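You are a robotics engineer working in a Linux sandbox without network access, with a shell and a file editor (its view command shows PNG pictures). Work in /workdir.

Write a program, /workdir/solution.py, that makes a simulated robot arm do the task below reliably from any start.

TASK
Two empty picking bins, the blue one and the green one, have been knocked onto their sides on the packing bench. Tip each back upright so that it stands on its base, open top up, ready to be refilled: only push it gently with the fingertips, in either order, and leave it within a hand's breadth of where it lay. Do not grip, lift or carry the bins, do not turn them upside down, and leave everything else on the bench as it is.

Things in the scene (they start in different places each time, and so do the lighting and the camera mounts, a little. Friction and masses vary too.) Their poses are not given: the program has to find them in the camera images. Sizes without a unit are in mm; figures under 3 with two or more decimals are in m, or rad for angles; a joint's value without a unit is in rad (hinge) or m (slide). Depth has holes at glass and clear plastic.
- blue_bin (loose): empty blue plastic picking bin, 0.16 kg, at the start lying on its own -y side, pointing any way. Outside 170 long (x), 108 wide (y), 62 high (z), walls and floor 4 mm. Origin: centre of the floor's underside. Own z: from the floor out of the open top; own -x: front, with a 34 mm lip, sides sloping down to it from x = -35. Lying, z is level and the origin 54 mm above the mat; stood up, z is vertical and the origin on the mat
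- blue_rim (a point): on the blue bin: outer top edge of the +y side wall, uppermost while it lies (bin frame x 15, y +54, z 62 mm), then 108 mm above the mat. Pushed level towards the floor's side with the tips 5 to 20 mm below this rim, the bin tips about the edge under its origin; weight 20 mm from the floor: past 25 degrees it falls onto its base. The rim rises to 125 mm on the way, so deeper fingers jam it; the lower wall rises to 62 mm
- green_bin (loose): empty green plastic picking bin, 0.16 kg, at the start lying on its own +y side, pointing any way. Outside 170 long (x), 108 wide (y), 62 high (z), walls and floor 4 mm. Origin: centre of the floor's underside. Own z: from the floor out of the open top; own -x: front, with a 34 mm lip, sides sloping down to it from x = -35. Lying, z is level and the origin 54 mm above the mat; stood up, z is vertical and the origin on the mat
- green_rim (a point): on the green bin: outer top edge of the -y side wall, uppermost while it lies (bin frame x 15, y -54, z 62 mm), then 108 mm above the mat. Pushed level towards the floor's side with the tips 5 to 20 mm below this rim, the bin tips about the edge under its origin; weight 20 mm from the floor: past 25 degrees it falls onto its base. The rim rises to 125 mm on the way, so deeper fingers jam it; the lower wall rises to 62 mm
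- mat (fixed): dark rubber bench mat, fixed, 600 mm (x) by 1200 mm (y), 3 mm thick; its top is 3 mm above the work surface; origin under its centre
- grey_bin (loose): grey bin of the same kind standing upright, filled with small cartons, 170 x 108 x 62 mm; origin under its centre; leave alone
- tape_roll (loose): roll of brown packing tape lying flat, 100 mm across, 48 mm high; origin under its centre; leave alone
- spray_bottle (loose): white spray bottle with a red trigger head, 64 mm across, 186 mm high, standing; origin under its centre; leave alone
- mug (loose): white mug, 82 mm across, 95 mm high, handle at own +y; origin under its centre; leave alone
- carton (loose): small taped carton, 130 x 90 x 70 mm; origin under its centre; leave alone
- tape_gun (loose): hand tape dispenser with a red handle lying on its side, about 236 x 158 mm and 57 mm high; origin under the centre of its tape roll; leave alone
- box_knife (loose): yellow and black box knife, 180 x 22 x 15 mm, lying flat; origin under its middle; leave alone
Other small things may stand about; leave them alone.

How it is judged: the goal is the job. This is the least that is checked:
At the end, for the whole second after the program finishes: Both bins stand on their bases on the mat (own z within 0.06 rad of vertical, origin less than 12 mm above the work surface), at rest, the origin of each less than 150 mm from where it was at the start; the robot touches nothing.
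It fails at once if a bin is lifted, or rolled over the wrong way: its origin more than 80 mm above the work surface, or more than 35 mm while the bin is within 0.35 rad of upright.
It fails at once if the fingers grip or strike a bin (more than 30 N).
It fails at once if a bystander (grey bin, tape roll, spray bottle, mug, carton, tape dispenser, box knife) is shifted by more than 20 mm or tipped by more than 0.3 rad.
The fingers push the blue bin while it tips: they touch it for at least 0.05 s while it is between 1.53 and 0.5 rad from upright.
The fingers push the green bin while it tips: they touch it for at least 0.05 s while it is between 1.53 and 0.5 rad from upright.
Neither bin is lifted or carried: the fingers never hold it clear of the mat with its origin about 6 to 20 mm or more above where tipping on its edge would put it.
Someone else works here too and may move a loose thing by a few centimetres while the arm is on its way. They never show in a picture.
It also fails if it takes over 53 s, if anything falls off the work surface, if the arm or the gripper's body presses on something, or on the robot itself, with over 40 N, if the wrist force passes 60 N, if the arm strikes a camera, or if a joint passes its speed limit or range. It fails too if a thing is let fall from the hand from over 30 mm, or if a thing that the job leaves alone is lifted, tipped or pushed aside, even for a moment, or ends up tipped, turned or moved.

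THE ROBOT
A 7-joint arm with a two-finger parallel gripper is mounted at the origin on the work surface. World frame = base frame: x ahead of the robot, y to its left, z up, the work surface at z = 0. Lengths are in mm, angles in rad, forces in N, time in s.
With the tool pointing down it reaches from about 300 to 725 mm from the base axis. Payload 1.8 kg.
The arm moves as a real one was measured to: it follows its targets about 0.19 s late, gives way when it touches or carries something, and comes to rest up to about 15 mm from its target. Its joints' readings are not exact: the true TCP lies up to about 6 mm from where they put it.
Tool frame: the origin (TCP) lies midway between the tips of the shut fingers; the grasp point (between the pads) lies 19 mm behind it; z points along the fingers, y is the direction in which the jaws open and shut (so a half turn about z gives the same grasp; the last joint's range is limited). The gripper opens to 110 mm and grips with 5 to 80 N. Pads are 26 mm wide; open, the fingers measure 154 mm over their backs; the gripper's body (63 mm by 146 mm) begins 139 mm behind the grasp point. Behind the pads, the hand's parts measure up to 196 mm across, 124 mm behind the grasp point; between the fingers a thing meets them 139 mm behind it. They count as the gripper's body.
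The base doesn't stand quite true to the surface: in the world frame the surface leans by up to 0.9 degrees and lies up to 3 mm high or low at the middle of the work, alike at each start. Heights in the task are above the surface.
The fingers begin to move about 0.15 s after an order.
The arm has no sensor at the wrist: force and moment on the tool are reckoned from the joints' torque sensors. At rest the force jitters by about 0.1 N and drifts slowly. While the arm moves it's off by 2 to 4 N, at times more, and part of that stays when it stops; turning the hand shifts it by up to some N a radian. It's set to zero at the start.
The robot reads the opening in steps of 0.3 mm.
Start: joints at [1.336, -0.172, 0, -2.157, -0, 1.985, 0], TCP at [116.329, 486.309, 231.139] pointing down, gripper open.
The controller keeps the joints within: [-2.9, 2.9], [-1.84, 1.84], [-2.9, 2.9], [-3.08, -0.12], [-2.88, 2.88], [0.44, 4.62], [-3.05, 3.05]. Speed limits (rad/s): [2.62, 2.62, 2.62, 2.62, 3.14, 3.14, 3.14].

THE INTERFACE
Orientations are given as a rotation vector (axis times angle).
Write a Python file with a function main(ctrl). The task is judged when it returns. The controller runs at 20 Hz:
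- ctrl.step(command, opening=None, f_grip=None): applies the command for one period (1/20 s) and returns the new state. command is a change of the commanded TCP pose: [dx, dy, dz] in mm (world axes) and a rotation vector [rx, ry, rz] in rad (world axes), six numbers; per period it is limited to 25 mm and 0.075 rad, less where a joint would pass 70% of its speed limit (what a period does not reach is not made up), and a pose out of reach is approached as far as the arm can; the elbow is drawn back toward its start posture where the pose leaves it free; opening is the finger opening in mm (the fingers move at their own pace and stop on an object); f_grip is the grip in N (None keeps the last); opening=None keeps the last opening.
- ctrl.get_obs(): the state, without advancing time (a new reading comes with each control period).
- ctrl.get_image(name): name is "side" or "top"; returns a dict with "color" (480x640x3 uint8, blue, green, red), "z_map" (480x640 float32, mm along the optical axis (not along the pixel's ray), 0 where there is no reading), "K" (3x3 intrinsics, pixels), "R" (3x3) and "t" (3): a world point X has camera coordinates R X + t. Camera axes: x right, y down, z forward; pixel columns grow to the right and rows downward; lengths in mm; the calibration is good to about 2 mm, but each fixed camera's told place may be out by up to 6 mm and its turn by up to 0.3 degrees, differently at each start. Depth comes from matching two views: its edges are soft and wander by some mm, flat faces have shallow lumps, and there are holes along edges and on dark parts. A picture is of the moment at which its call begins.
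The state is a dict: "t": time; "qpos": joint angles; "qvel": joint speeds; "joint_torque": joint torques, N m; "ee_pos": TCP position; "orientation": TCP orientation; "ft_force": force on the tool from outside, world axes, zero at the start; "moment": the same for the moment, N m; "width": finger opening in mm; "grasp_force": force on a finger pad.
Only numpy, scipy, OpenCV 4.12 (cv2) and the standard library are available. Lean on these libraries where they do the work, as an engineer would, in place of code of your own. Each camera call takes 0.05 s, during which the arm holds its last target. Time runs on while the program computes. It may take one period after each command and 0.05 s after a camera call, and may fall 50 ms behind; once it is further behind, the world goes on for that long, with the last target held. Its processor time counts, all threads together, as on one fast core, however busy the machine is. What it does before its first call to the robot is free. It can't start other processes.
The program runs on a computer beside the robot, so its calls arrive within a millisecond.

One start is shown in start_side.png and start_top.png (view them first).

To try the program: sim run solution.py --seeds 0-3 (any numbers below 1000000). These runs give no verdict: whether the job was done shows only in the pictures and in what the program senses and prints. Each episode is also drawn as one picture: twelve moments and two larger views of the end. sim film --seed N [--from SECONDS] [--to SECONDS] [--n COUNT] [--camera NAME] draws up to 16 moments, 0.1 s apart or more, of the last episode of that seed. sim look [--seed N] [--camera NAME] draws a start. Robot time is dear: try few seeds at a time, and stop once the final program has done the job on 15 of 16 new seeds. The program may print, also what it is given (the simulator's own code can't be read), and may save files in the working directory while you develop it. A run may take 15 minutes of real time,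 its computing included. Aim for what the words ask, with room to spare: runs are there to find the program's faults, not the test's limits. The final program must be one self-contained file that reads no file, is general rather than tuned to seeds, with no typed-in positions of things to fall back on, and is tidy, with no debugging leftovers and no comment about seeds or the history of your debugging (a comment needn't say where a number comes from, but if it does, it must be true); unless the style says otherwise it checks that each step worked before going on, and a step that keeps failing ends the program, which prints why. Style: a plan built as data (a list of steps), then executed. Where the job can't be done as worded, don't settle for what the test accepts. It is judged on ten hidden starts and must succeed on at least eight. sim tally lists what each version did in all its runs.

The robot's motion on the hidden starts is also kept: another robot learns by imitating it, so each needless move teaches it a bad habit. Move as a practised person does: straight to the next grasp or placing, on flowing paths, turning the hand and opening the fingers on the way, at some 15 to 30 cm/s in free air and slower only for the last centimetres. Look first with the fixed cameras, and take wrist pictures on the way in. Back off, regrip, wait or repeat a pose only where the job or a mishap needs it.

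View /workdir/start_side.png

View /workdir/start_top.png

```bash
cd /workdir; ls -la; sim --help; sim run --help; nproc; python3 -c "import matplotlib; print('mpl')"
```

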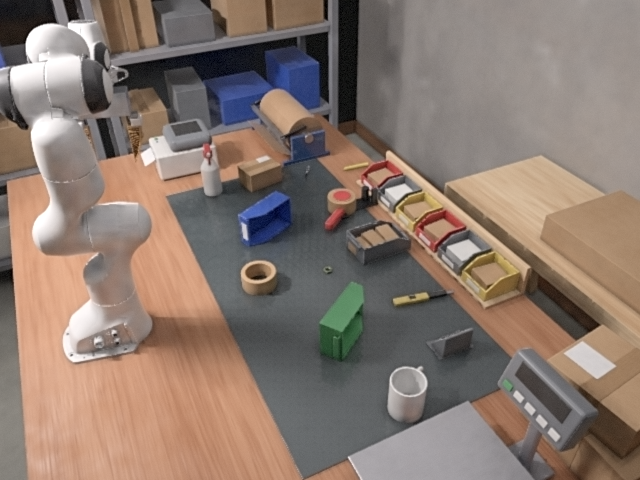

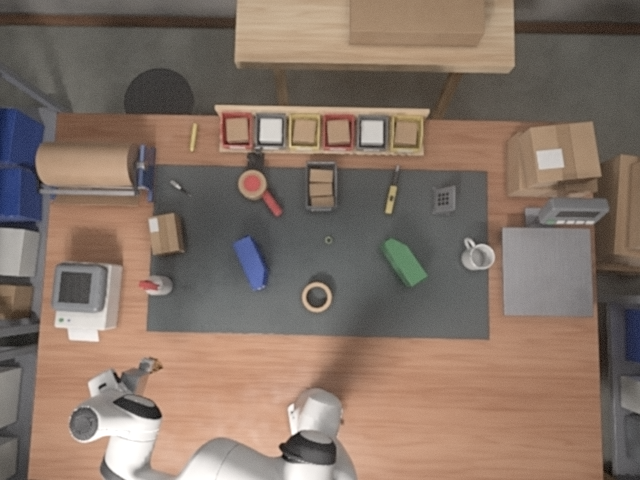

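```text
total 840
drwxr-xr-x  3 agent agent   4096 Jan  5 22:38 .
drwxr-xr-x 23 root  root    4096 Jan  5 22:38 ..
drwxr-xr-x  2 agent agent   4096 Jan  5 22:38 pics
-rw-r--r--  1 agent agent 421401 Jan  1  1970 start_side.png
-rw-r--r--  1 agent agent 424359 Jan  1  1970 start_top.png
usage: sim [-h] {run,look,film,tally} ...

positional arguments:
  {run,look,film,tally}

options:
  -h, --help            show this help message and exit
usage: sim run [-h] [--seeds SEEDS] [--film] program

positional arguments:
  program

options:
  -h, --help     show this help message and exit
  --seeds SEEDS
  --film
4
Traceback (most recent call last):
  File "<string>", line 1, in <module>
    import matplotlib; print('mpl')
    ^^^^^^^^^^^^^^^^^
ModuleNotFoundError: No module named 'matplotlib'
```

```bash
cd /workdir; mkdir -p data; cat > grab.py <<'E'
import numpy as np, pickle, time
def main(ctrl):
    d={'obs':ctrl.get_obs()}
    for n in('top','side'): d[n]=ctrl.get_image(n)
    for n in('top','side'): d[n+'2']=ctrl.get_image(n)
    f='data/g%d.pkl'%(int(abs(d['top']['t']).sum()*1000))
    pickle.dump(d,open(f,'wb')); print(f,d['obs'])
    for n in('top','side'): print(d[n]['K'],-d[n]['R'].T@d[n]['t'])
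E
time sim run grab.py --seeds 0-7; ls data pics; sim look --help; sim film --help; sim tally
```

```text
seed 0: ran (1.5 s)
  peaks (forces smoothed over 0.04 s; joint_speed as a share of its limit): {'wrist_N': 0.04, 'joint_speed': 0.0}
  printed:
    data/g2168610.pkl {'t': 0.0, 'qpos': array([ 1.33596227e+00, -1.72984096e-01, -1.17814351e-03, -2.15618703e+00,
           -1.97733483e-07,  1.98553498e+00,  1.68939480e-05]), 'qvel': array([-6.91547482e-04, -3.23045593e-04, -5.25740979e-04, -2.32026802e-05,
            2.56716902e-04,  1.39668384e-03,  1.67244040e-04]), 'joint_torque': array([  0.24723282, -26.74191621,   0.22009984,  24.86974066,
             0.75185353,   2.55358726,  -0.03765964]), 'ee_pos': array([117.01668446, 486.69255928, 232.06011819]), 'orientation': array([-2.46626773, -1.94346459, -0.00267866]), 'ft_force': array([0., 0., 0.]), 'moment': array([-0.00156379, -0.00101152, -0.00235219]), 'grasp_force': 0.0, 'width': 110.376}
    [[465.3355657    0.         316.15069514]
     [  0.         465.3355657  243.84323283]
     [  0.           0.           1.        ]] [ 410.31851558  -12.88726636 1626.58858207]
    [[565.86758713   0.         324.72235106]
     [  0.         565.86758713 236.27207524]
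     [  0.           0.           1.        ]] [   13.20643032 -1192.85622062  1071.31577319]
seed 1: ran (1.5 s)
  peaks (forces smoothed over 0.04 s; joint_speed as a share of its limit): {'wrist_N': 0.04, 'joint_speed': 0.0}
  printed:
    data/g2198157.pkl {'t': 0.0, 'qpos': array([ 1.33597313e+00, -1.72974146e-01, -1.19328502e-03, -2.15619784e+00,
            2.86932891e-06,  1.98556370e+00, -4.56635836e-06]), 'qvel': array([-5.76594823e-04, -3.11069970e-05,  9.74039720e-04,  6.56851613e-04,
            3.55393039e-04,  7.99989797e-04,  3.92457252e-04]), 'joint_torque': array([  0.25243229, -26.70322716,   0.23869908,  24.91579566,
             0.78631725,   2.56844657,  -0.03826541]), 'ee_pos': array([117.01858448, 486.69661081, 232.05256748]), 'orientation': array([-2.46624483, -1.94347885, -0.00268324]), 'ft_force': array([0., 0., 0.]), 'moment': array([ 0.00232116, -0.00531071,  0.00157123]), 'grasp_force': 0.0, 'width': 110.376}
    [[465.3355657    0.         316.15069514]
     [  0.         465.3355657  243.84323283]
     [  0.           0.           1.        ]] [ 392.68140335   -2.40544758 1647.58385768]
    [[565.86758713   0.         324.72235106]
     [  0.         565.86758713 236.27207524]
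     [  0.           0.           1.        ]] [   12.68305626 -1178.58965303  1085.79283046]
seed 2: ran (1.5 s)
  peaks (forces smoothed over 0.04 s; joint_speed as a share of its limit): {'wrist_N': 0.04, 'joint_speed': 0.0}
  printed:
    data/g2209645.pkl {'t': 0.0, 'qpos': array([ 1.33598774e+00, -1.72973775e-01, -1.18630202e-03, -2.15618804e+00,
           -8.94318599e-06,  1.98557241e+00,  2.66940259e-06]), 'qvel': array([ 0.00058458,  0.00028254,  0.00059639, -0.00059629,  0.00025835,
            0.00039889,  0.00014946]), 'joint_torque': array([  0.24653485, -26.73873932,   0.18087523,  24.86931866,
             0.76245281,   2.55621303,  -0.07950798]), 'ee_pos': array([117.01317353, 486.70528744, 232.05779481]), 'orientation': array([-2.46622492, -1.94350115, -0.00271725]), 'ft_force': array([0., 0., 0.]), 'moment': array([ 0.00058458,  0.00304978, -0.00166102]), 'grasp_force': 0.0, 'width': 110.376}
    [[465.3355657    0.         316.15069514]
     [  0.         465.3355657  243.84323283]
     [  0.           0.           1.        ]] [ 404.07724865   14.52663892 1653.03751741]
    [[565.86758713   0.         324.72235106]
     [  0.         565.86758713 236.27207524]
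     [  0.           0.           1.        ]] [    8.82088485 -1174.75226991  1107.54258349]
seed 3: ran (1.5 s)
  peaks (forces smoothed over 0.04 s; joint_speed as a share of its limit): {'wrist_N': 0.04, 'joint_speed': 0.0}
  printed:
    data/g2183864.pkl {'t': 0.0, 'qpos': array([ 1.33597721e+00, -1.72975728e-01, -1.19714626e-03, -2.15618928e+00,
            1.74821436e-05,  1.98555797e+00,  6.09302776e-06]), 'qvel': array([ 1.74251138e-04,  4.37683362e-04, -2.98386679e-05, -4.13265271e-04,
           -1.22498159e-04, -2.75009724e-04,  4.69480128e-05]), 'joint_torque': array([  0.28581433, -26.72221776,   0.20107436,  24.83398577,
             0.76144697,   2.57866913,  -0.03019084]), 'ee_pos': array([117.01478362, 486.69939557, 232.05690698]), 'orientation': array([-2.46624981, -1.94345029, -0.00267502]), 'ft_force': array([0., 0., 0.]), 'moment': array([-0.00154483, -0.0021476 , -0.00328405]), 'grasp_force': 0.0, 'width': 110.376}
    [[465.3355657    0.         316.15069514]
     [  0.         465.3355657  243.84323283]
     [  0.           0.           1.        ]] [ 417.10126482   -2.27556017 1653.95657432]
    [[565.86758713   0.         324.72235106]
     [  0.         565.86758713 236.27207524]
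     [  0.           0.           1.        ]] [   -7.25139233 -1169.00482169  1071.98672055]
seed 4: ran (1.5 s)
  peaks (forces smoothed over 0.04 s; joint_speed as a share of its limit): {'wrist_N': 0.04, 'joint_speed': 0.0}
  printed:
    data/g2189115.pkl {'t': 0.0, 'qpos': array([ 1.33597568e+00, -1.72973689e-01, -1.18936795e-03, -2.15618057e+00,
            5.13416324e-06,  1.98555723e+00, -1.74679931e-05]), 'qvel': array([-1.32731130e-04, -3.46565491e-04, -2.35597731e-04,  1.62193415e-04,
            1.78995007e-04,  4.58268326e-05,  4.49098251e-05]), 'joint_torque': array([  0.26041909, -26.77005056,   0.18693612,  24.87641378,
             0.74384683,   2.60714639,  -0.0888804 ]), 'ee_pos': array([117.01608999, 486.70242296, 232.05994441]), 'orientation': array([-2.46622105, -1.94349691, -0.00269465]), 'ft_force': array([0., 0., 0.]), 'moment': array([ 0.00609986, -0.00438117,  0.00655055]), 'grasp_force': 0.0, 'width': 110.376}
    [[465.3355657    0.         316.15069514]
     [  0.         465.3355657  243.84323283]
     [  0.           0.           1.        ]] [ 393.71650239  -15.52286528 1650.92267092]
    [[565.86758713   0.         324.72235106]
     [  0.         565.86758713 236.27207524]
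     [  0.           0.           1.        ]] [   28.22565585 -1205.79548426  1100.31555764]
seed 5: ran (1.5 s)
  peaks (forces smoothed over 0.04 s; joint_speed as a share of its limit): {'wrist_N': 0.04, 'joint_speed': 0.0}
  printed:
    data/g2170853.pkl {'t': 0.0, 'qpos': array([ 1.33597803e+00, -1.72985202e-01, -1.19219109e-03, -2.15620584e+00,
            7.19668594e-06,  1.98554359e+00, -2.07564363e-05]), 'qvel': array([-2.91018486e-04, -6.94304163e-04,  3.64339587e-04, -3.54570413e-05,
            2.24004594e-04, -7.88158557e-04, -4.10860405e-04]), 'joint_torque': array([ 2.76556200e-01, -2.67794475e+01,  2.22395254e-01,  2.48161774e+01,
            7.36865301e-01,  2.54660467e+00, -2.18712244e-02]), 'ee_pos': array([117.01232604, 486.6885591 , 232.05252863]), 'orientation': array([-2.46623095, -1.94350876, -0.00265856]), 'ft_force': array([0., 0., 0.]), 'moment': array([-0.00051551,  0.00137985,  0.00221192]), 'grasp_force': 0.0, 'width': 110.376}
    [[465.3355657    0.         316.15069514]
     [  0.         465.3355657  243.84323283]
     [  0.           0.           1.        ]] [ 402.6900609     9.47597345 1638.75898676]
    [[565.86758713   0.         324.72235106]
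     [  0.         565.86758713 236.27207524]
     [  0.           0.           1.        ]] [   -4.3253886  -1181.9238839   1091.11763914]
seed 6: ran (1.5 s)
  peaks (forces smoothed over 0.04 s; joint_speed as a share of its limit): {'wrist_N': 0.04, 'joint_speed': 0.0}
  printed:
    data/g2206702.pkl {'t': 0.0, 'qpos': array([ 1.33596129e+00, -1.72986985e-01, -1.19258325e-03, -2.15619394e+00,
           -1.25514118e-05,  1.98557053e+00, -1.97101329e-06]), 'qvel': array([ 1.46374687e-04, -4.08104730e-04, -1.25561151e-04,  2.20339231e-04,
            3.74986918e-05, -2.20039701e-06,  1.19354638e-04]), 'joint_torque': array([  0.29322929, -26.70523201,   0.22175096,  24.87668111,
             0.71976959,   2.57604453,  -0.06527736]), 'ee_pos': array([117.02951412, 486.69947495, 232.06144938]), 'orientation': array([-2.46624945, -1.94346742, -0.00272615]), 'ft_force': array([0., 0., 0.]), 'moment': array([0.00268359, 0.00097659, 0.00124467]), 'grasp_force': 0.0, 'width': 110.376}
    [[465.3355657    0.         316.15069514]
     [  0.         465.3355657  243.84323283]
     [  0.           0.           1.        ]] [ 429.84148466  -16.53234846 1641.22499385]
    [[565.86758713   0.         324.72235106]
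     [  0.         565.86758713 236.27207524]
     [  0.           0.           1.        ]] [   13.27575547 -1192.35137057  1084.58026814]
seed 7: ran (1.5 s)
  peaks (forces smoothed over 0.04 s; joint_speed as a share of its limit): {'wrist_N': 0.04, 'joint_speed': 0.0}
  printed:
    data/g2164086.pkl {'t': 0.0, 'qpos': array([ 1.33596527e+00, -1.72973319e-01, -1.19489662e-03, -2.15621001e+00,
            5.22168779e-06,  1.98554711e+00, -2.54171664e-06]), 'qvel': array([ 1.30137221e-04,  7.15212754e-05,  7.70395301e-04, -4.73721703e-04,
            1.67179505e-04,  5.10833829e-04, -2.49466246e-04]), 'joint_torque': array([  0.32661893, -26.76556654,   0.15740509,  24.91248376,
             0.7410022 ,   2.51199258,  -0.03481608]), 'ee_pos': array([117.0199205 , 486.68492937, 232.0449175 ]), 'orientation': array([-2.4662698 , -1.94347373, -0.00264443]), 'ft_force': array([0., 0., 0.]), 'moment': array([-0.00327579,  0.00219375,  0.005943  ]), 'grasp_force': 0.0, 'width': 110.376}
    [[465.3355657    0.         316.15069514]
     [  0.         465.3355657  243.84323283]
     [  0.           0.           1.        ]] [ 389.57752314  -11.76343081 1631.53991422]
    [[565.86758713   0.         324.72235106]
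     [  0.         565.86758713 236.27207524]
     [  0.           0.           1.        ]] [   -5.36141866 -1197.20350141  1091.61752772]
8 run
data:
g2164086.pkl
g2168610.pkl
g2170853.pkl
g2183864.pkl
g2189115.pkl
g2198157.pkl
g2206702.pkl
g2209645.pkl

pics:
usage: sim look [-h] [--seed SEED] [--camera CAMERA]

options:
  -h, --help       show this help message and exit
  --seed SEED
  --camera CAMERA
usage: sim film [-h] [--seed SEED] [--from START] [--to STOP] [--n N]
                [--camera CAMERA]

options:
  -h, --help       show this help message and exit
  --seed SEED
  --from START
  --to STOP
  --n N
  --camera CAMERA
version 1, grab.py: 8 runs, on seeds 0-7; peak wrist force 0 N, highest fall 0 mm, largest shift of a thing to be left alone 0 mm
The program as it stands hasn't run.

real	0m8.354s
user	0m0.026s
sys	0m0.000s
```

```bash
cd /workdir; i=0; for f in 2168610 2198157 2209645 2183864 2189115 2170853 2206702 2164086; do mv data/g$f.pkl data/s$i.pkl; i=$((i+1)); done
cat > v.py <<'E'
import pickle,cv2,numpy as np
D=[pickle.load(open(f'data/s{i}.pkl','rb')) for i in range(8)]
t=[cv2.resize(d['top']['color'][130:370,120:520],None,fx=2,fy=2) for d in D]
cv2.imwrite('pics/tops.png',np.vstack([np.hstack(t[i:i+2]) for i in range(0,8,2)]))
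t=[d['side']['color'][100:,100:560] for d in D]
cv2.imwrite('pics/sides.png',np.vstack([np.hstack(t[i:i+4]) for i in range(0,8,4)]))
def cloud(im):
    v,u=np.mgrid[:480,:640];K=im['K'];z=im['z_map']
    P=np.dstack([(u-K[0,2])/K[0,0]*z,(v-K[1,2])/K[1,1]*z,z])
    return (P-im['t'])@im['R']
o=[]
for d in D[:2]:
  r=[]
  for n,s in(('top',np.s_[120:400,120:520]),('side',np.s_[140:420,130:530])):
    z=cloud(d[n])[...,2];c=cv2.applyColorMap(np.clip((z+20)*1.6,0,255).astype('u1'),cv2.COLORMAP_TURBO);c[d[n]['z_map']==0]=0
    r.append(cv2.resize(c[s],None,fx=2.2,fy=2.2,interpolation=0))
  o.append(np.hstack(r))
cv2.imwrite('pics/h.png',np.vstack(o))
E
python3 v.py
```

View /workdir/pics/tops.png

View /workdir/pics/sides.png

View /workdir/pics/h.png

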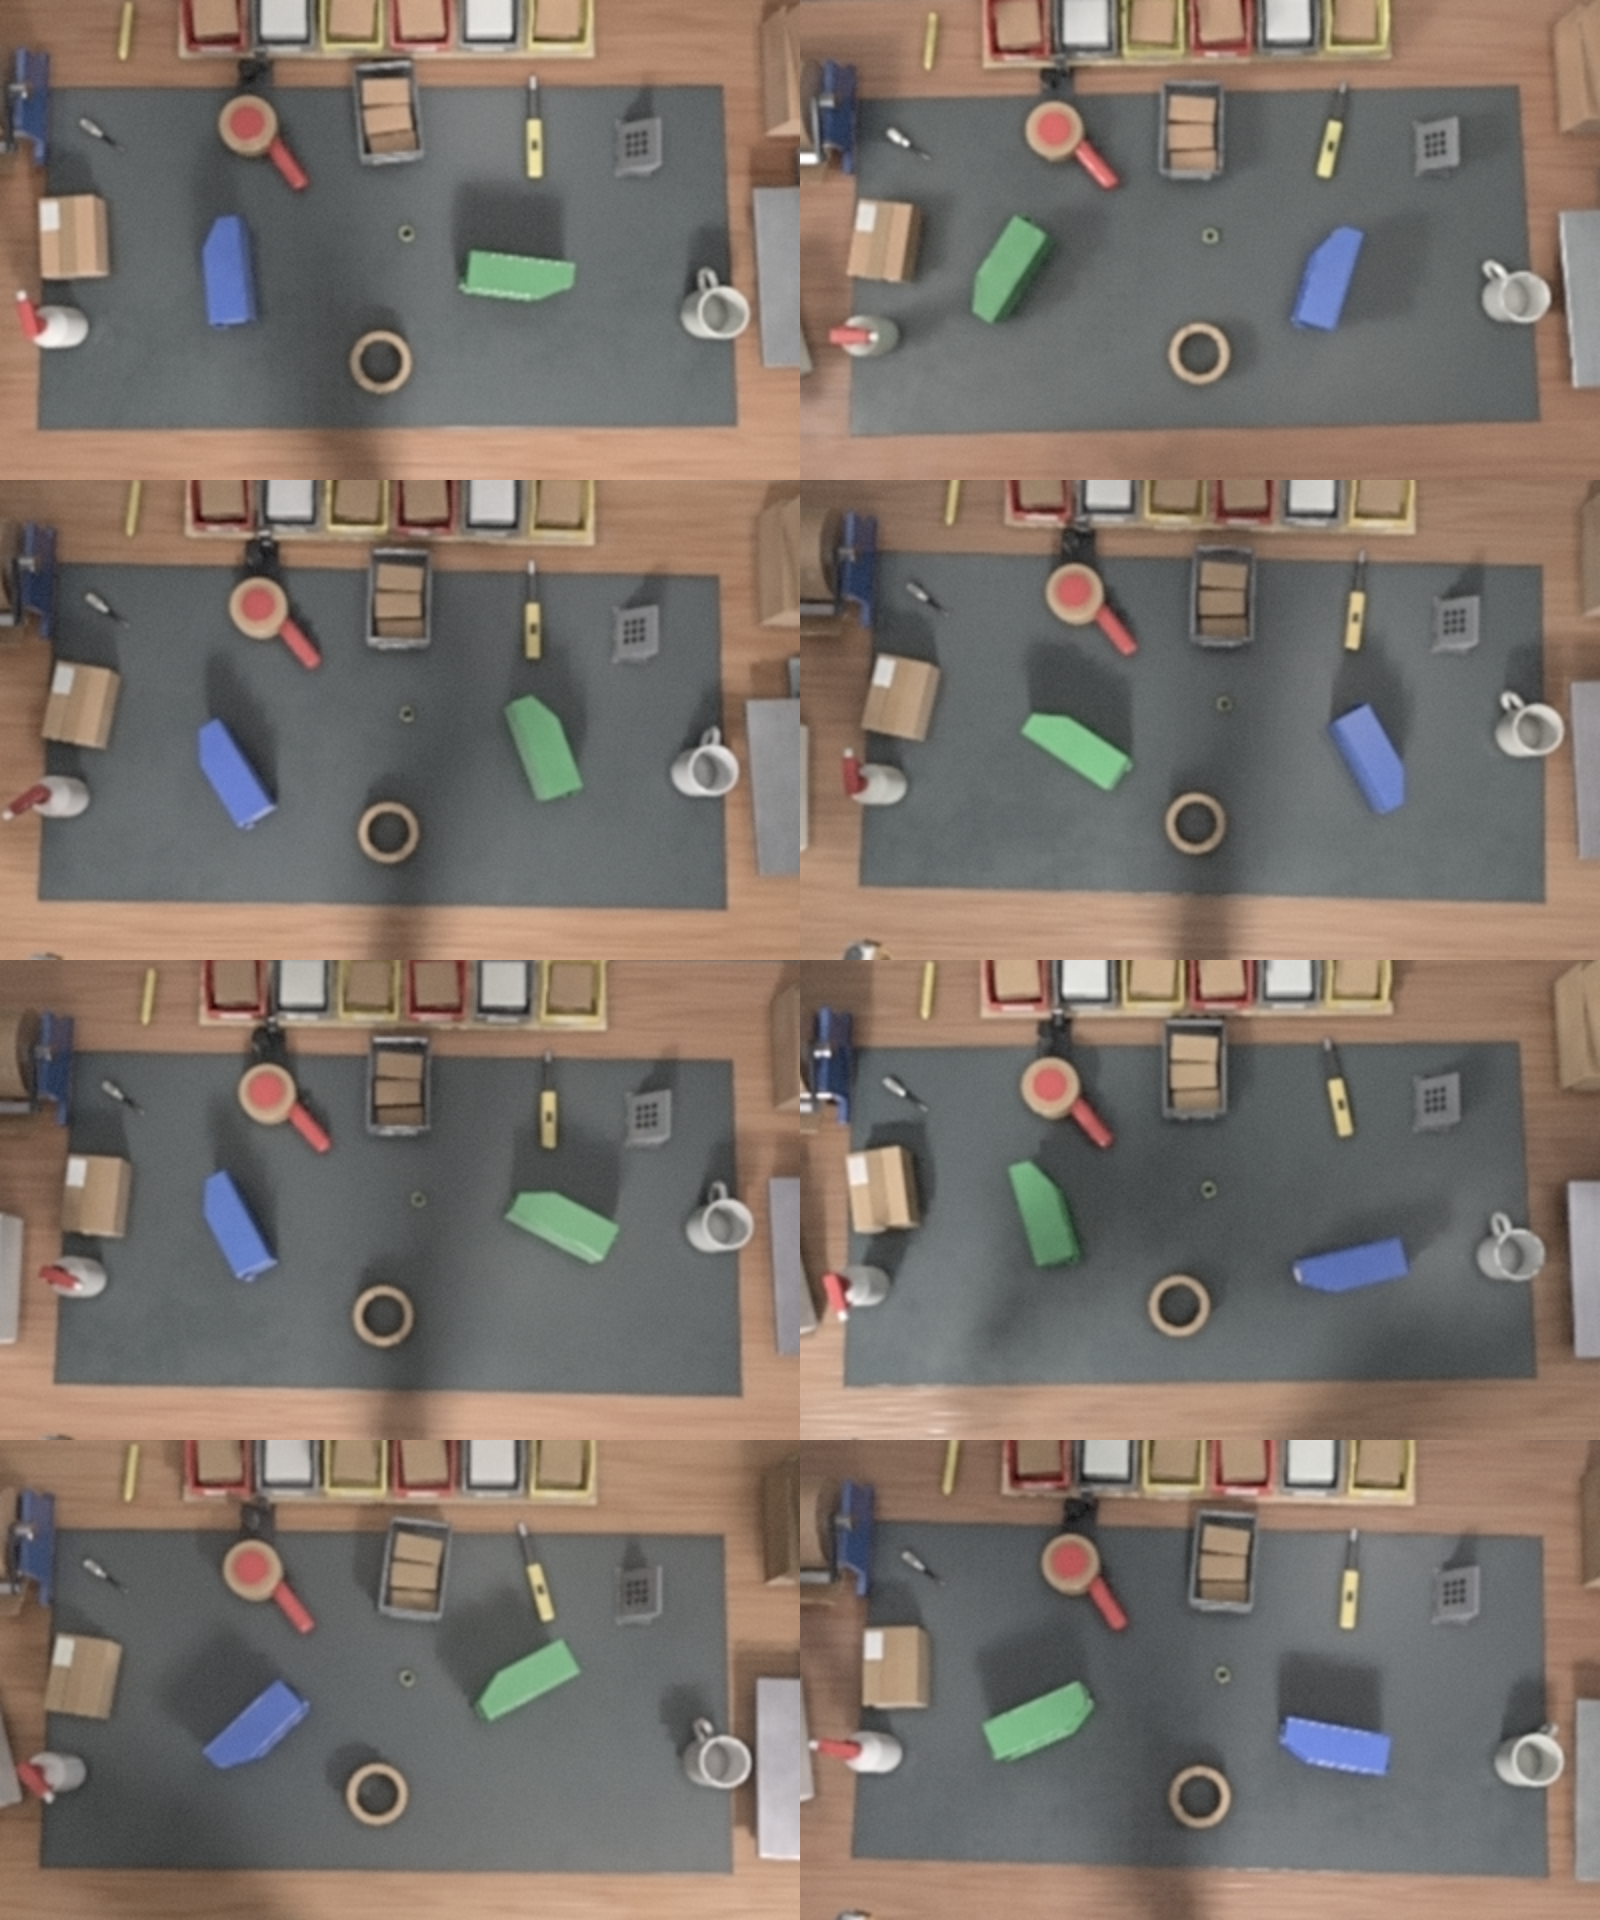

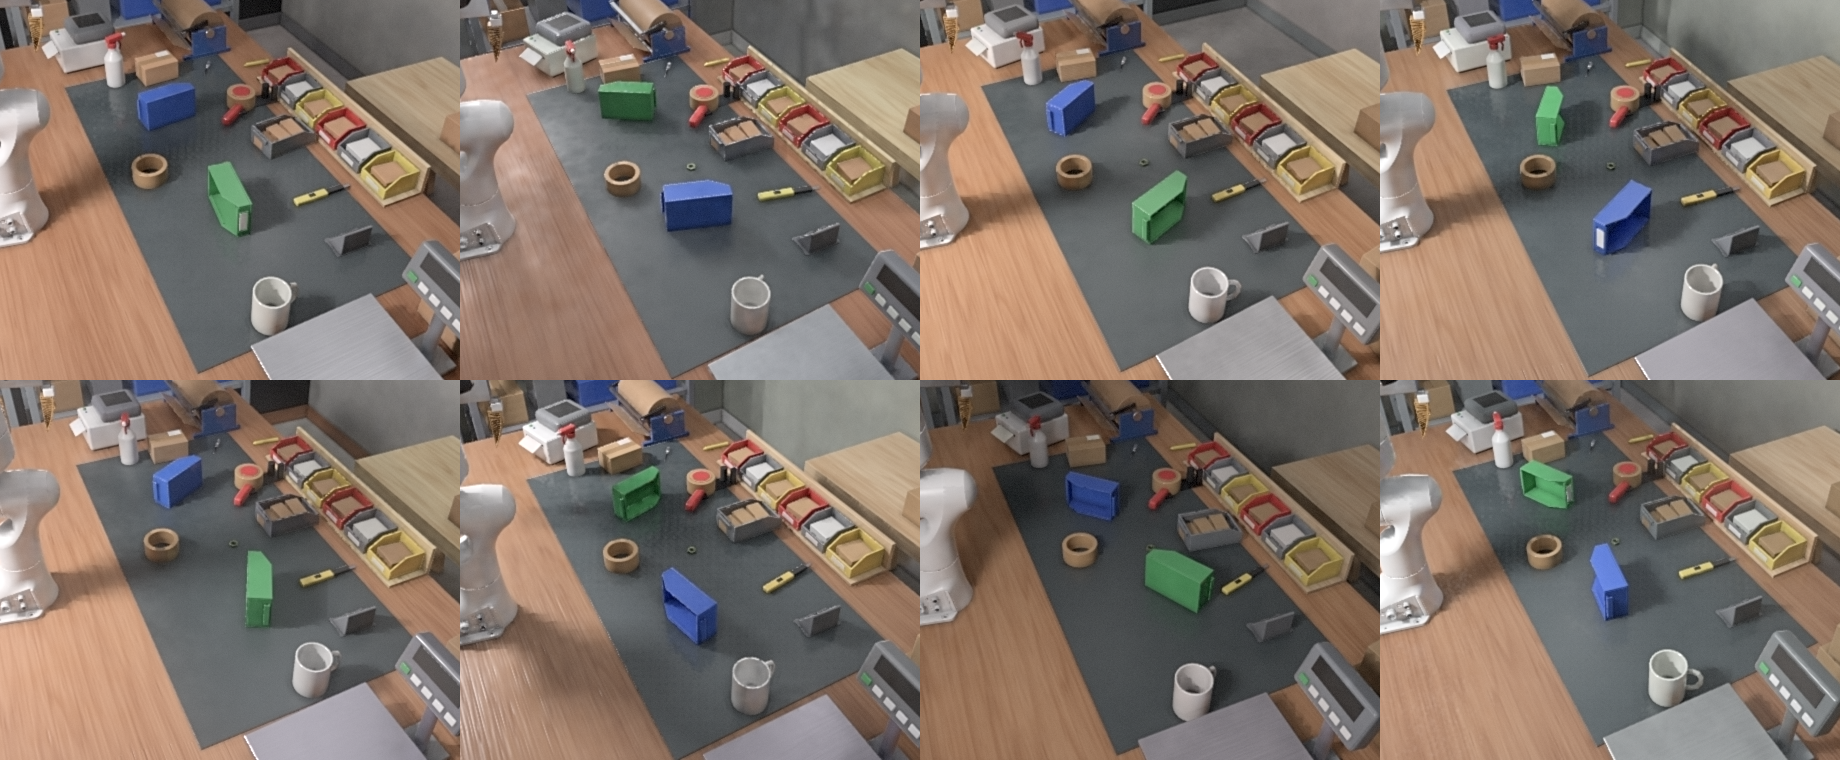

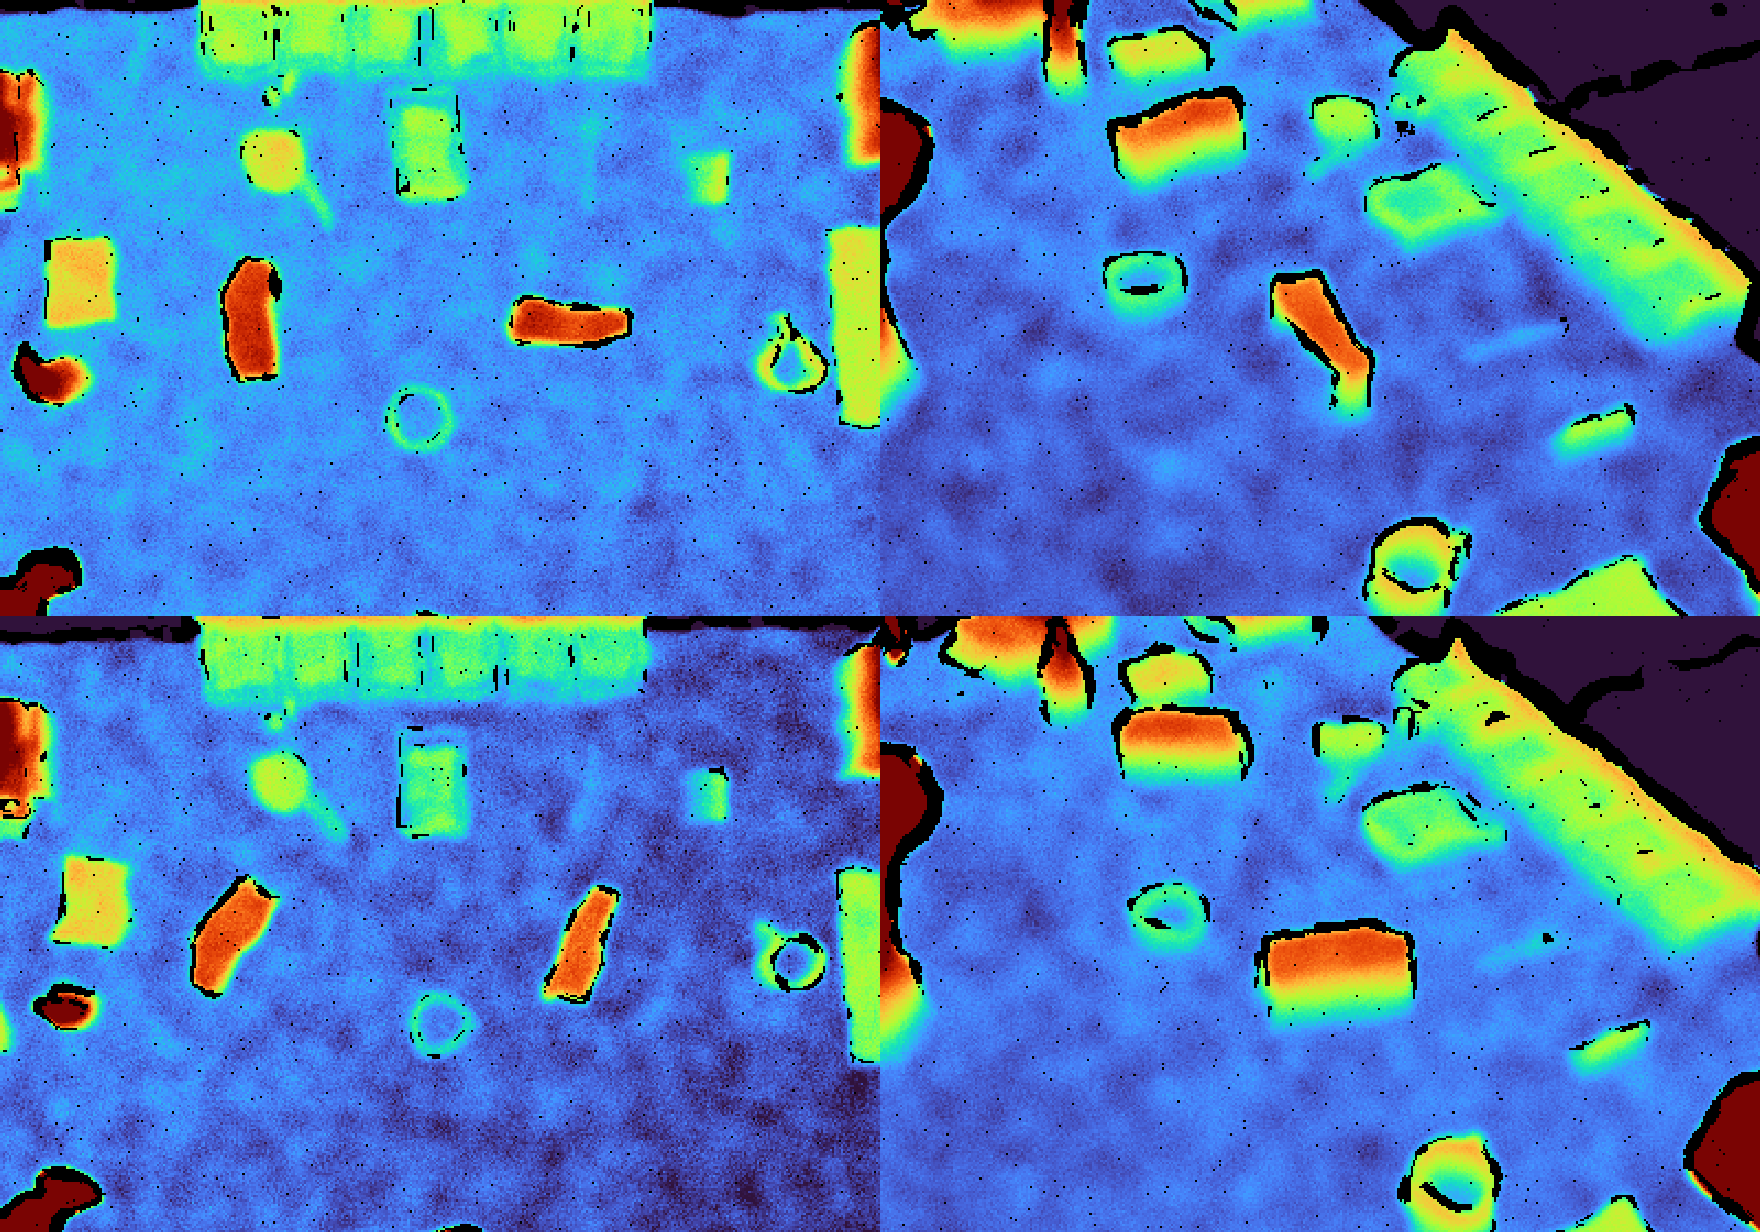

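```bash
cd /workdir; cat > p.py <<'E'
import pickle,cv2,numpy as np,time
from scipy.optimize import least_squares
D=[pickle.load(open(f'data/s{i}.pkl','rb')) for i in range(8)]
def cloud(im):
    v,u=np.mgrid[:480,:640];K=im['K'];z=im['z_map']
    P=np.dstack([(u-K[0,2])/K[0,0]*z,(v-K[1,2])/K[1,1]*z,z])
    return (P-im['t'])@im['R']
def proj(im,X):
    c=(X@im['R'].T+im['t'])@im['K'].T; return c[:,:2]/c[:,2:]
PROF=np.array([(-85,0),(85,0),(85,62),(-35,62),(-85,34)],float)
def verts(p,s,z=3):
    a=np.array([np.cos(p[2]),np.sin(p[2]),0]);up=np.array([0,0,1.]);o=np.cross(a,s*up)
    return np.array([[p[0],p[1],z]+x*a+zz*o+h*up for h in(0,108) for x,zz in PROF])
A=np.linspace(0,2*np.pi,48,endpoint=False);DIR=np.array([np.cos(A),np.sin(A)])
tiles=[]
for i,d in enumerate(D):
  row=[]
  for n in('top','side'):
    im=d[n];P=cloud(im);im['P']=P
    m=(P[...,0]>280)&(P[...,0]<750)&(abs(P[...,1])<550)&(abs(P[...,2])<25)&(im['z_map']>0)
    Q=P[m][::10];M=np.c_[Q[:,0]-500,Q[:,1],np.ones(len(Q))]
    r=least_squares(lambda c:M@c-Q[:,2],[0,0,0],loss='cauchy',f_scale=3).x
    print(i,n,'plane',np.round(r*[1000,1000,1],1))
  for name,s,h in(('blue',1,(105,125)),('green',-1,(50,80))):
    out=[]
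    for n in('top','side'):
      im=d[n];P=im['P'];hsv=cv2.cvtColor(im['color'],cv2.COLOR_BGR2HSV)
      m=cv2.inRange(hsv,(h[0],85,25),(h[1],255,255))
      N,L,S,C=cv2.connectedComponentsWithStats(m)
      ok=(P[...,0]>200)&(P[...,0]<800)&(abs(P[...,1])<550)&(P[...,2]>30)&(P[...,2]<140)
      k=np.argmax(np.bincount(L[ok],minlength=N)[1:])+1
      pts=np.argwhere(L==k)[:,::-1];sup=(pts@DIR).max(0);c=np.median(P[(L==k)&ok],0)
      t=time.time()
      R=sorted([least_squares(lambda p:(proj(im,verts(p,s))@DIR).max(0)-sup,[c[0],c[1],y],x_scale=[50,50,1]) for y in np.arange(8)*np.pi/4],key=lambda r:r.cost)
      b=R[0];alt=[r.cost for r in R if np.cos(r.x[2]-b.x[2])<.9][0]
      print('   ',name,n,np.round(b.x[:2],1),round(np.degrees(b.x[2])%360,1),'cost %.1f alt %.1f mean %.2f'%(b.cost,alt,b.fun.mean()),np.percentile(hsv[L==k],[5,50,95],axis=0).T.ravel());out.append(b.x)
      u,v=C[k].astype(int)-50;T=cv2.resize(im['color'][v:v+100,u:u+100],None,fx=4,fy=4,interpolation=0)
      mm=cv2.resize((L==k).astype('u1')[v:v+100,u:u+100],None,fx=4,fy=4,interpolation=0)
      cv2.drawContours(T,cv2.findContours(mm,1,1)[0],-1,(0,255,255))
      q=((proj(im,verts(b.x,s))-[u,v]+.5)*4).astype('i4');cv2.polylines(T,[q[:5],q[5:]],True,(0,0,255));row.append(T)
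    print('      diff',np.round((out[1]-out[0])[:2],1))
  tiles.append(np.hstack(row))
cv2.imwrite('pics/fit.png',np.vstack([tiles[i] for i in(0,3,5,6)]))
E
python3 p.py
```

View /workdir/pics/fit.png

```text
0 top plane [ 4.7  5.8 10.5]
0 side plane [1.2 9.2 2.4]
    blue top [526.9 242.1] 185.6 cost 38.4 alt 80.8 mean 0.87 [112. 113. 113.  90. 120. 128. 116. 179. 194.]
    blue side [516.8 236.7] 187.3 cost 12.5 alt 30.6 mean -0.45 [111. 112. 113.  97. 155. 169.  72. 108. 179.]
      diff [-10.1  -5.5]
    green top [ 504.5 -151.2] 359.2 cost 10834.6 alt 10839.3 mean 20.66 [65.2 66.  68.4 85.4 89.  89.8 60.  88.  95.2]
    green side [ 527.8 -227.6] 83.6 cost 326.5 alt 386.1 mean 3.50 [ 64.05  65.    66.    85.    95.   129.    67.   156.   171.  ]
      diff [ 23.3 -76.4]
1 top plane [ 6.4 11.6  0.9]
1 side plane [8.8 6.9 5.6]
    blue top [ 490.8 -245.6] 161.5 cost 28.3 alt 80.4 mean 0.82 [112. 112. 113.  90. 111. 117. 131. 197. 207.]
    blue side [ 495.6 -265.2] 163.7 cost 33.1 alt 72.5 mean 0.84 [111. 112. 113. 100. 162. 181.  65.  91. 210.]
      diff [  4.8 -19.6]
    green top [492.6 276.8] 322.3 cost 2076.7 alt 2078.0 mean 9.02 [ 64.    65.    65.15  86.    91.   100.15  78.85  86.   105.15]
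    green side [509.9 274.2] 325.9 cost 118.7 alt 154.8 mean 2.04 [ 65.  66.  68.  89. 117. 128.  58.  80. 165.]
      diff [17.3 -2.6]
2 top plane [ 9.8  5.8 -3. ]
2 side plane [13.4  8.2  7. ]
    blue top [500.6 242. ] 212.4 cost 28.5 alt 79.1 mean 0.73 [113.  113.  114.   90.  119.  125.   92.  197.5 206. ]
    blue side [498.  250.3] 214.7 cost 10.8 alt 27.9 mean 0.30 [112. 113. 113.  98. 142. 172.  63. 131. 210.]
      diff [-2.6  8.3]
Traceback (most recent call last):
  File "/workdir/p.py", line 31, in <module>
    k=np.argmax(np.bincount(L[ok],minlength=N)[1:])+1
      ~~~~~~~~~^^^^^^^^^^^^^^^^^^^^^^^^^^^^^^^^^^^^
ValueError: attempt to get argmax of an empty sequence
```

```text
The path /workdir/pics/fit.png does not exist. Please provide a valid path.
```

```bash
cd /workdir; python3 - <<'E'
s=open('p.py').read()
s=s.replace("m=cv2.inRange(hsv,(h[0],85,25),(h[1],255,255))","ch=list(cv2.split(im['color']));own=ch.pop(0 if s>0 else 1);cc=cv2.subtract(own,cv2.max(*ch));m=((cc>12)&(cc>cv2.dilate(cc,np.ones((5,5)))//2)).astype('u1')")
s=s.replace("np.percentile(hsv[L==k],[5,50,95],axis=0).T.ravel()","np.percentile(cc[L==k],[5,50,95])")
open('p.py','w').write(s)
E
python3 p.py
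```

View /workdir/pics/fit.png

```text
0 top plane [ 4.7  5.8 10.5]
0 side plane [1.2 9.2 2.4]
    blue top [525.7 239.3] 186.4 cost 11.0 alt 71.6 mean 0.24 [21.75 62.   72.  ]
    blue side [502.8 203.4] 198.6 cost 614.6 alt 700.9 mean -4.03 [22. 49. 76.]
      diff [-23.  -35.8]
    green top [ 537.5 -220.5] 81.2 cost 9.8 alt 69.8 mean 0.12 [20. 44. 47.]
    green side [ 530.4 -220.7] 81.6 cost 24.7 alt 76.9 mean 0.68 [20. 46. 50.]
      diff [-7.1 -0.2]
1 top plane [ 6.4 11.6  0.9]
1 side plane [8.8 6.9 5.6]
    blue top [ 489.5 -246.2] 161.0 cost 6.4 alt 64.9 mean 0.07 [33. 65. 67.]
    blue side [ 494.6 -263.9] 163.6 cost 20.1 alt 68.0 mean 0.35 [23. 42. 78.]
      diff [  5.1 -17.7]
    green top [507.  301.2] 326.5 cost 24.9 alt 80.2 mean 0.57 [17. 41. 45.]
    green side [511.  285.9] 322.4 cost 26.1 alt 48.5 mean 0.87 [18. 30. 46.]
      diff [  4.  -15.3]
2 top plane [ 9.8  5.8 -3. ]
2 side plane [13.4  8.2  7. ]
    blue top [496.8 242. ] 212.4 cost 16.6 alt 66.9 mean 0.26 [36. 72. 77.]
    blue side [497.  249.9] 214.8 cost 10.2 alt 48.3 mean -0.22 [27. 52. 86.]
      diff [0.2 7.9]
    green top [ 526.6 -236.9] 199.0 cost 11.1 alt 65.7 mean 0.32 [18. 39. 44.]
    green side [ 525.5 -226.3] 200.7 cost 3.0 alt 95.7 mean 0.04 [22. 38. 48.]
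      diff [-1.1 10.6]
3 top plane [ 7.2  0.9 -1.3]
3 side plane [ 7.5 -2.2 -5.4]
    blue top [ 478.  -265.1] 29.6 cost 10.6 alt 62.2 mean 0.07 [28. 56. 65.]
    blue side [ 477.4 -269.7] 29.5 cost 150.7 alt 208.7 mean -0.94 [17. 54. 74.]
      diff [-0.6 -4.6]
    green top [478.2 228.4] 236.7 cost 7.0 alt 61.5 mean 0.04 [26. 52. 54.]
    green side [478.8 227.3] 237.6 cost 6.9 alt 66.7 mean 0.27 [27. 54. 63.]
      diff [ 0.6 -1.1]
4 top plane [2.7 4.  4.9]
4 side plane [ 9.1  8.1 -0.5]
    blue top [540.3 253.9] 209.3 cost 8.9 alt 65.4 mean 0.14 [30. 64. 69.]
    blue side [534.7 245.2] 211.5 cost 97.2 alt 137.5 mean -1.31 [19. 44. 83.]
      diff [-5.6 -8.7]
    green top [ 513.  -262.1] 240.7 cost 6.3 alt 71.8 mean 0.20 [18. 37. 41.]
    green side [ 515.6 -258.4] 242.2 cost 19.6 alt 100.0 mean 0.77 [21. 39. 50.]
      diff [2.6 3.7]
5 top plane [7.  4.4 2.6]
5 side plane [5.1 5.9 9.9]
    blue top [ 472.2 -259.7] 282.4 cost 10.0 alt 75.0 mean 0.25 [30. 60. 66.]
    blue side [ 472.8 -257.4] 282.4 cost 9.4 alt 135.1 mean -0.34 [32. 67. 80.]
      diff [0.6 2.3]
    green top [534.7 275.4] 195.7 cost 6.9 alt 62.2 mean 0.18 [18. 36. 44.]
    green side [536.  287.9] 198.6 cost 3.8 alt 38.4 mean 0.13 [20. 32. 47.]
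      diff [ 1.3 12.5]
6 top plane [ 6.7 -0.4  1.6]
6 side plane [ 8.1  6.5 10.8]
    blue top [509.1 236. ] 315.0 cost 4.8 alt 60.3 mean -0.27 [30. 59. 63.]
    blue side [518.8 248.8] 313.3 cost 3.4 alt 50.7 mean -0.15 [25. 56. 63.]
      diff [ 9.7 12.8]
    green top [ 550.3 -247.7] 298.3 cost 12.3 alt 64.6 mean 0.42 [21. 41. 44.]
    green side [ 555.4 -234.1] 297.5 cost 8.7 alt 57.4 mean 0.09 [20. 43. 46.]
      diff [ 5.1 13.7]
7 top plane [ 8.4  2.5 -3.8]
7 side plane [ 6.5  5.3 10.4]
    blue top [ 493.2 -227.8] 260.5 cost 4.3 alt 56.2 mean 0.08 [37. 79. 83.]
    blue side [ 487.1 -221.6] 260.3 cost 19.0 alt 131.8 mean -0.50 [30. 75. 90.]
      diff [-6.1  6.2]
    green top [517.8 279.4] 115.8 cost 6.1 alt 56.6 mean 0.24 [23. 45. 48.]
    green side [514.2 290.7] 115.2 cost 7.5 alt 18.8 mean 0.27 [23. 50. 59.]
      diff [-3.6 11.3]
```

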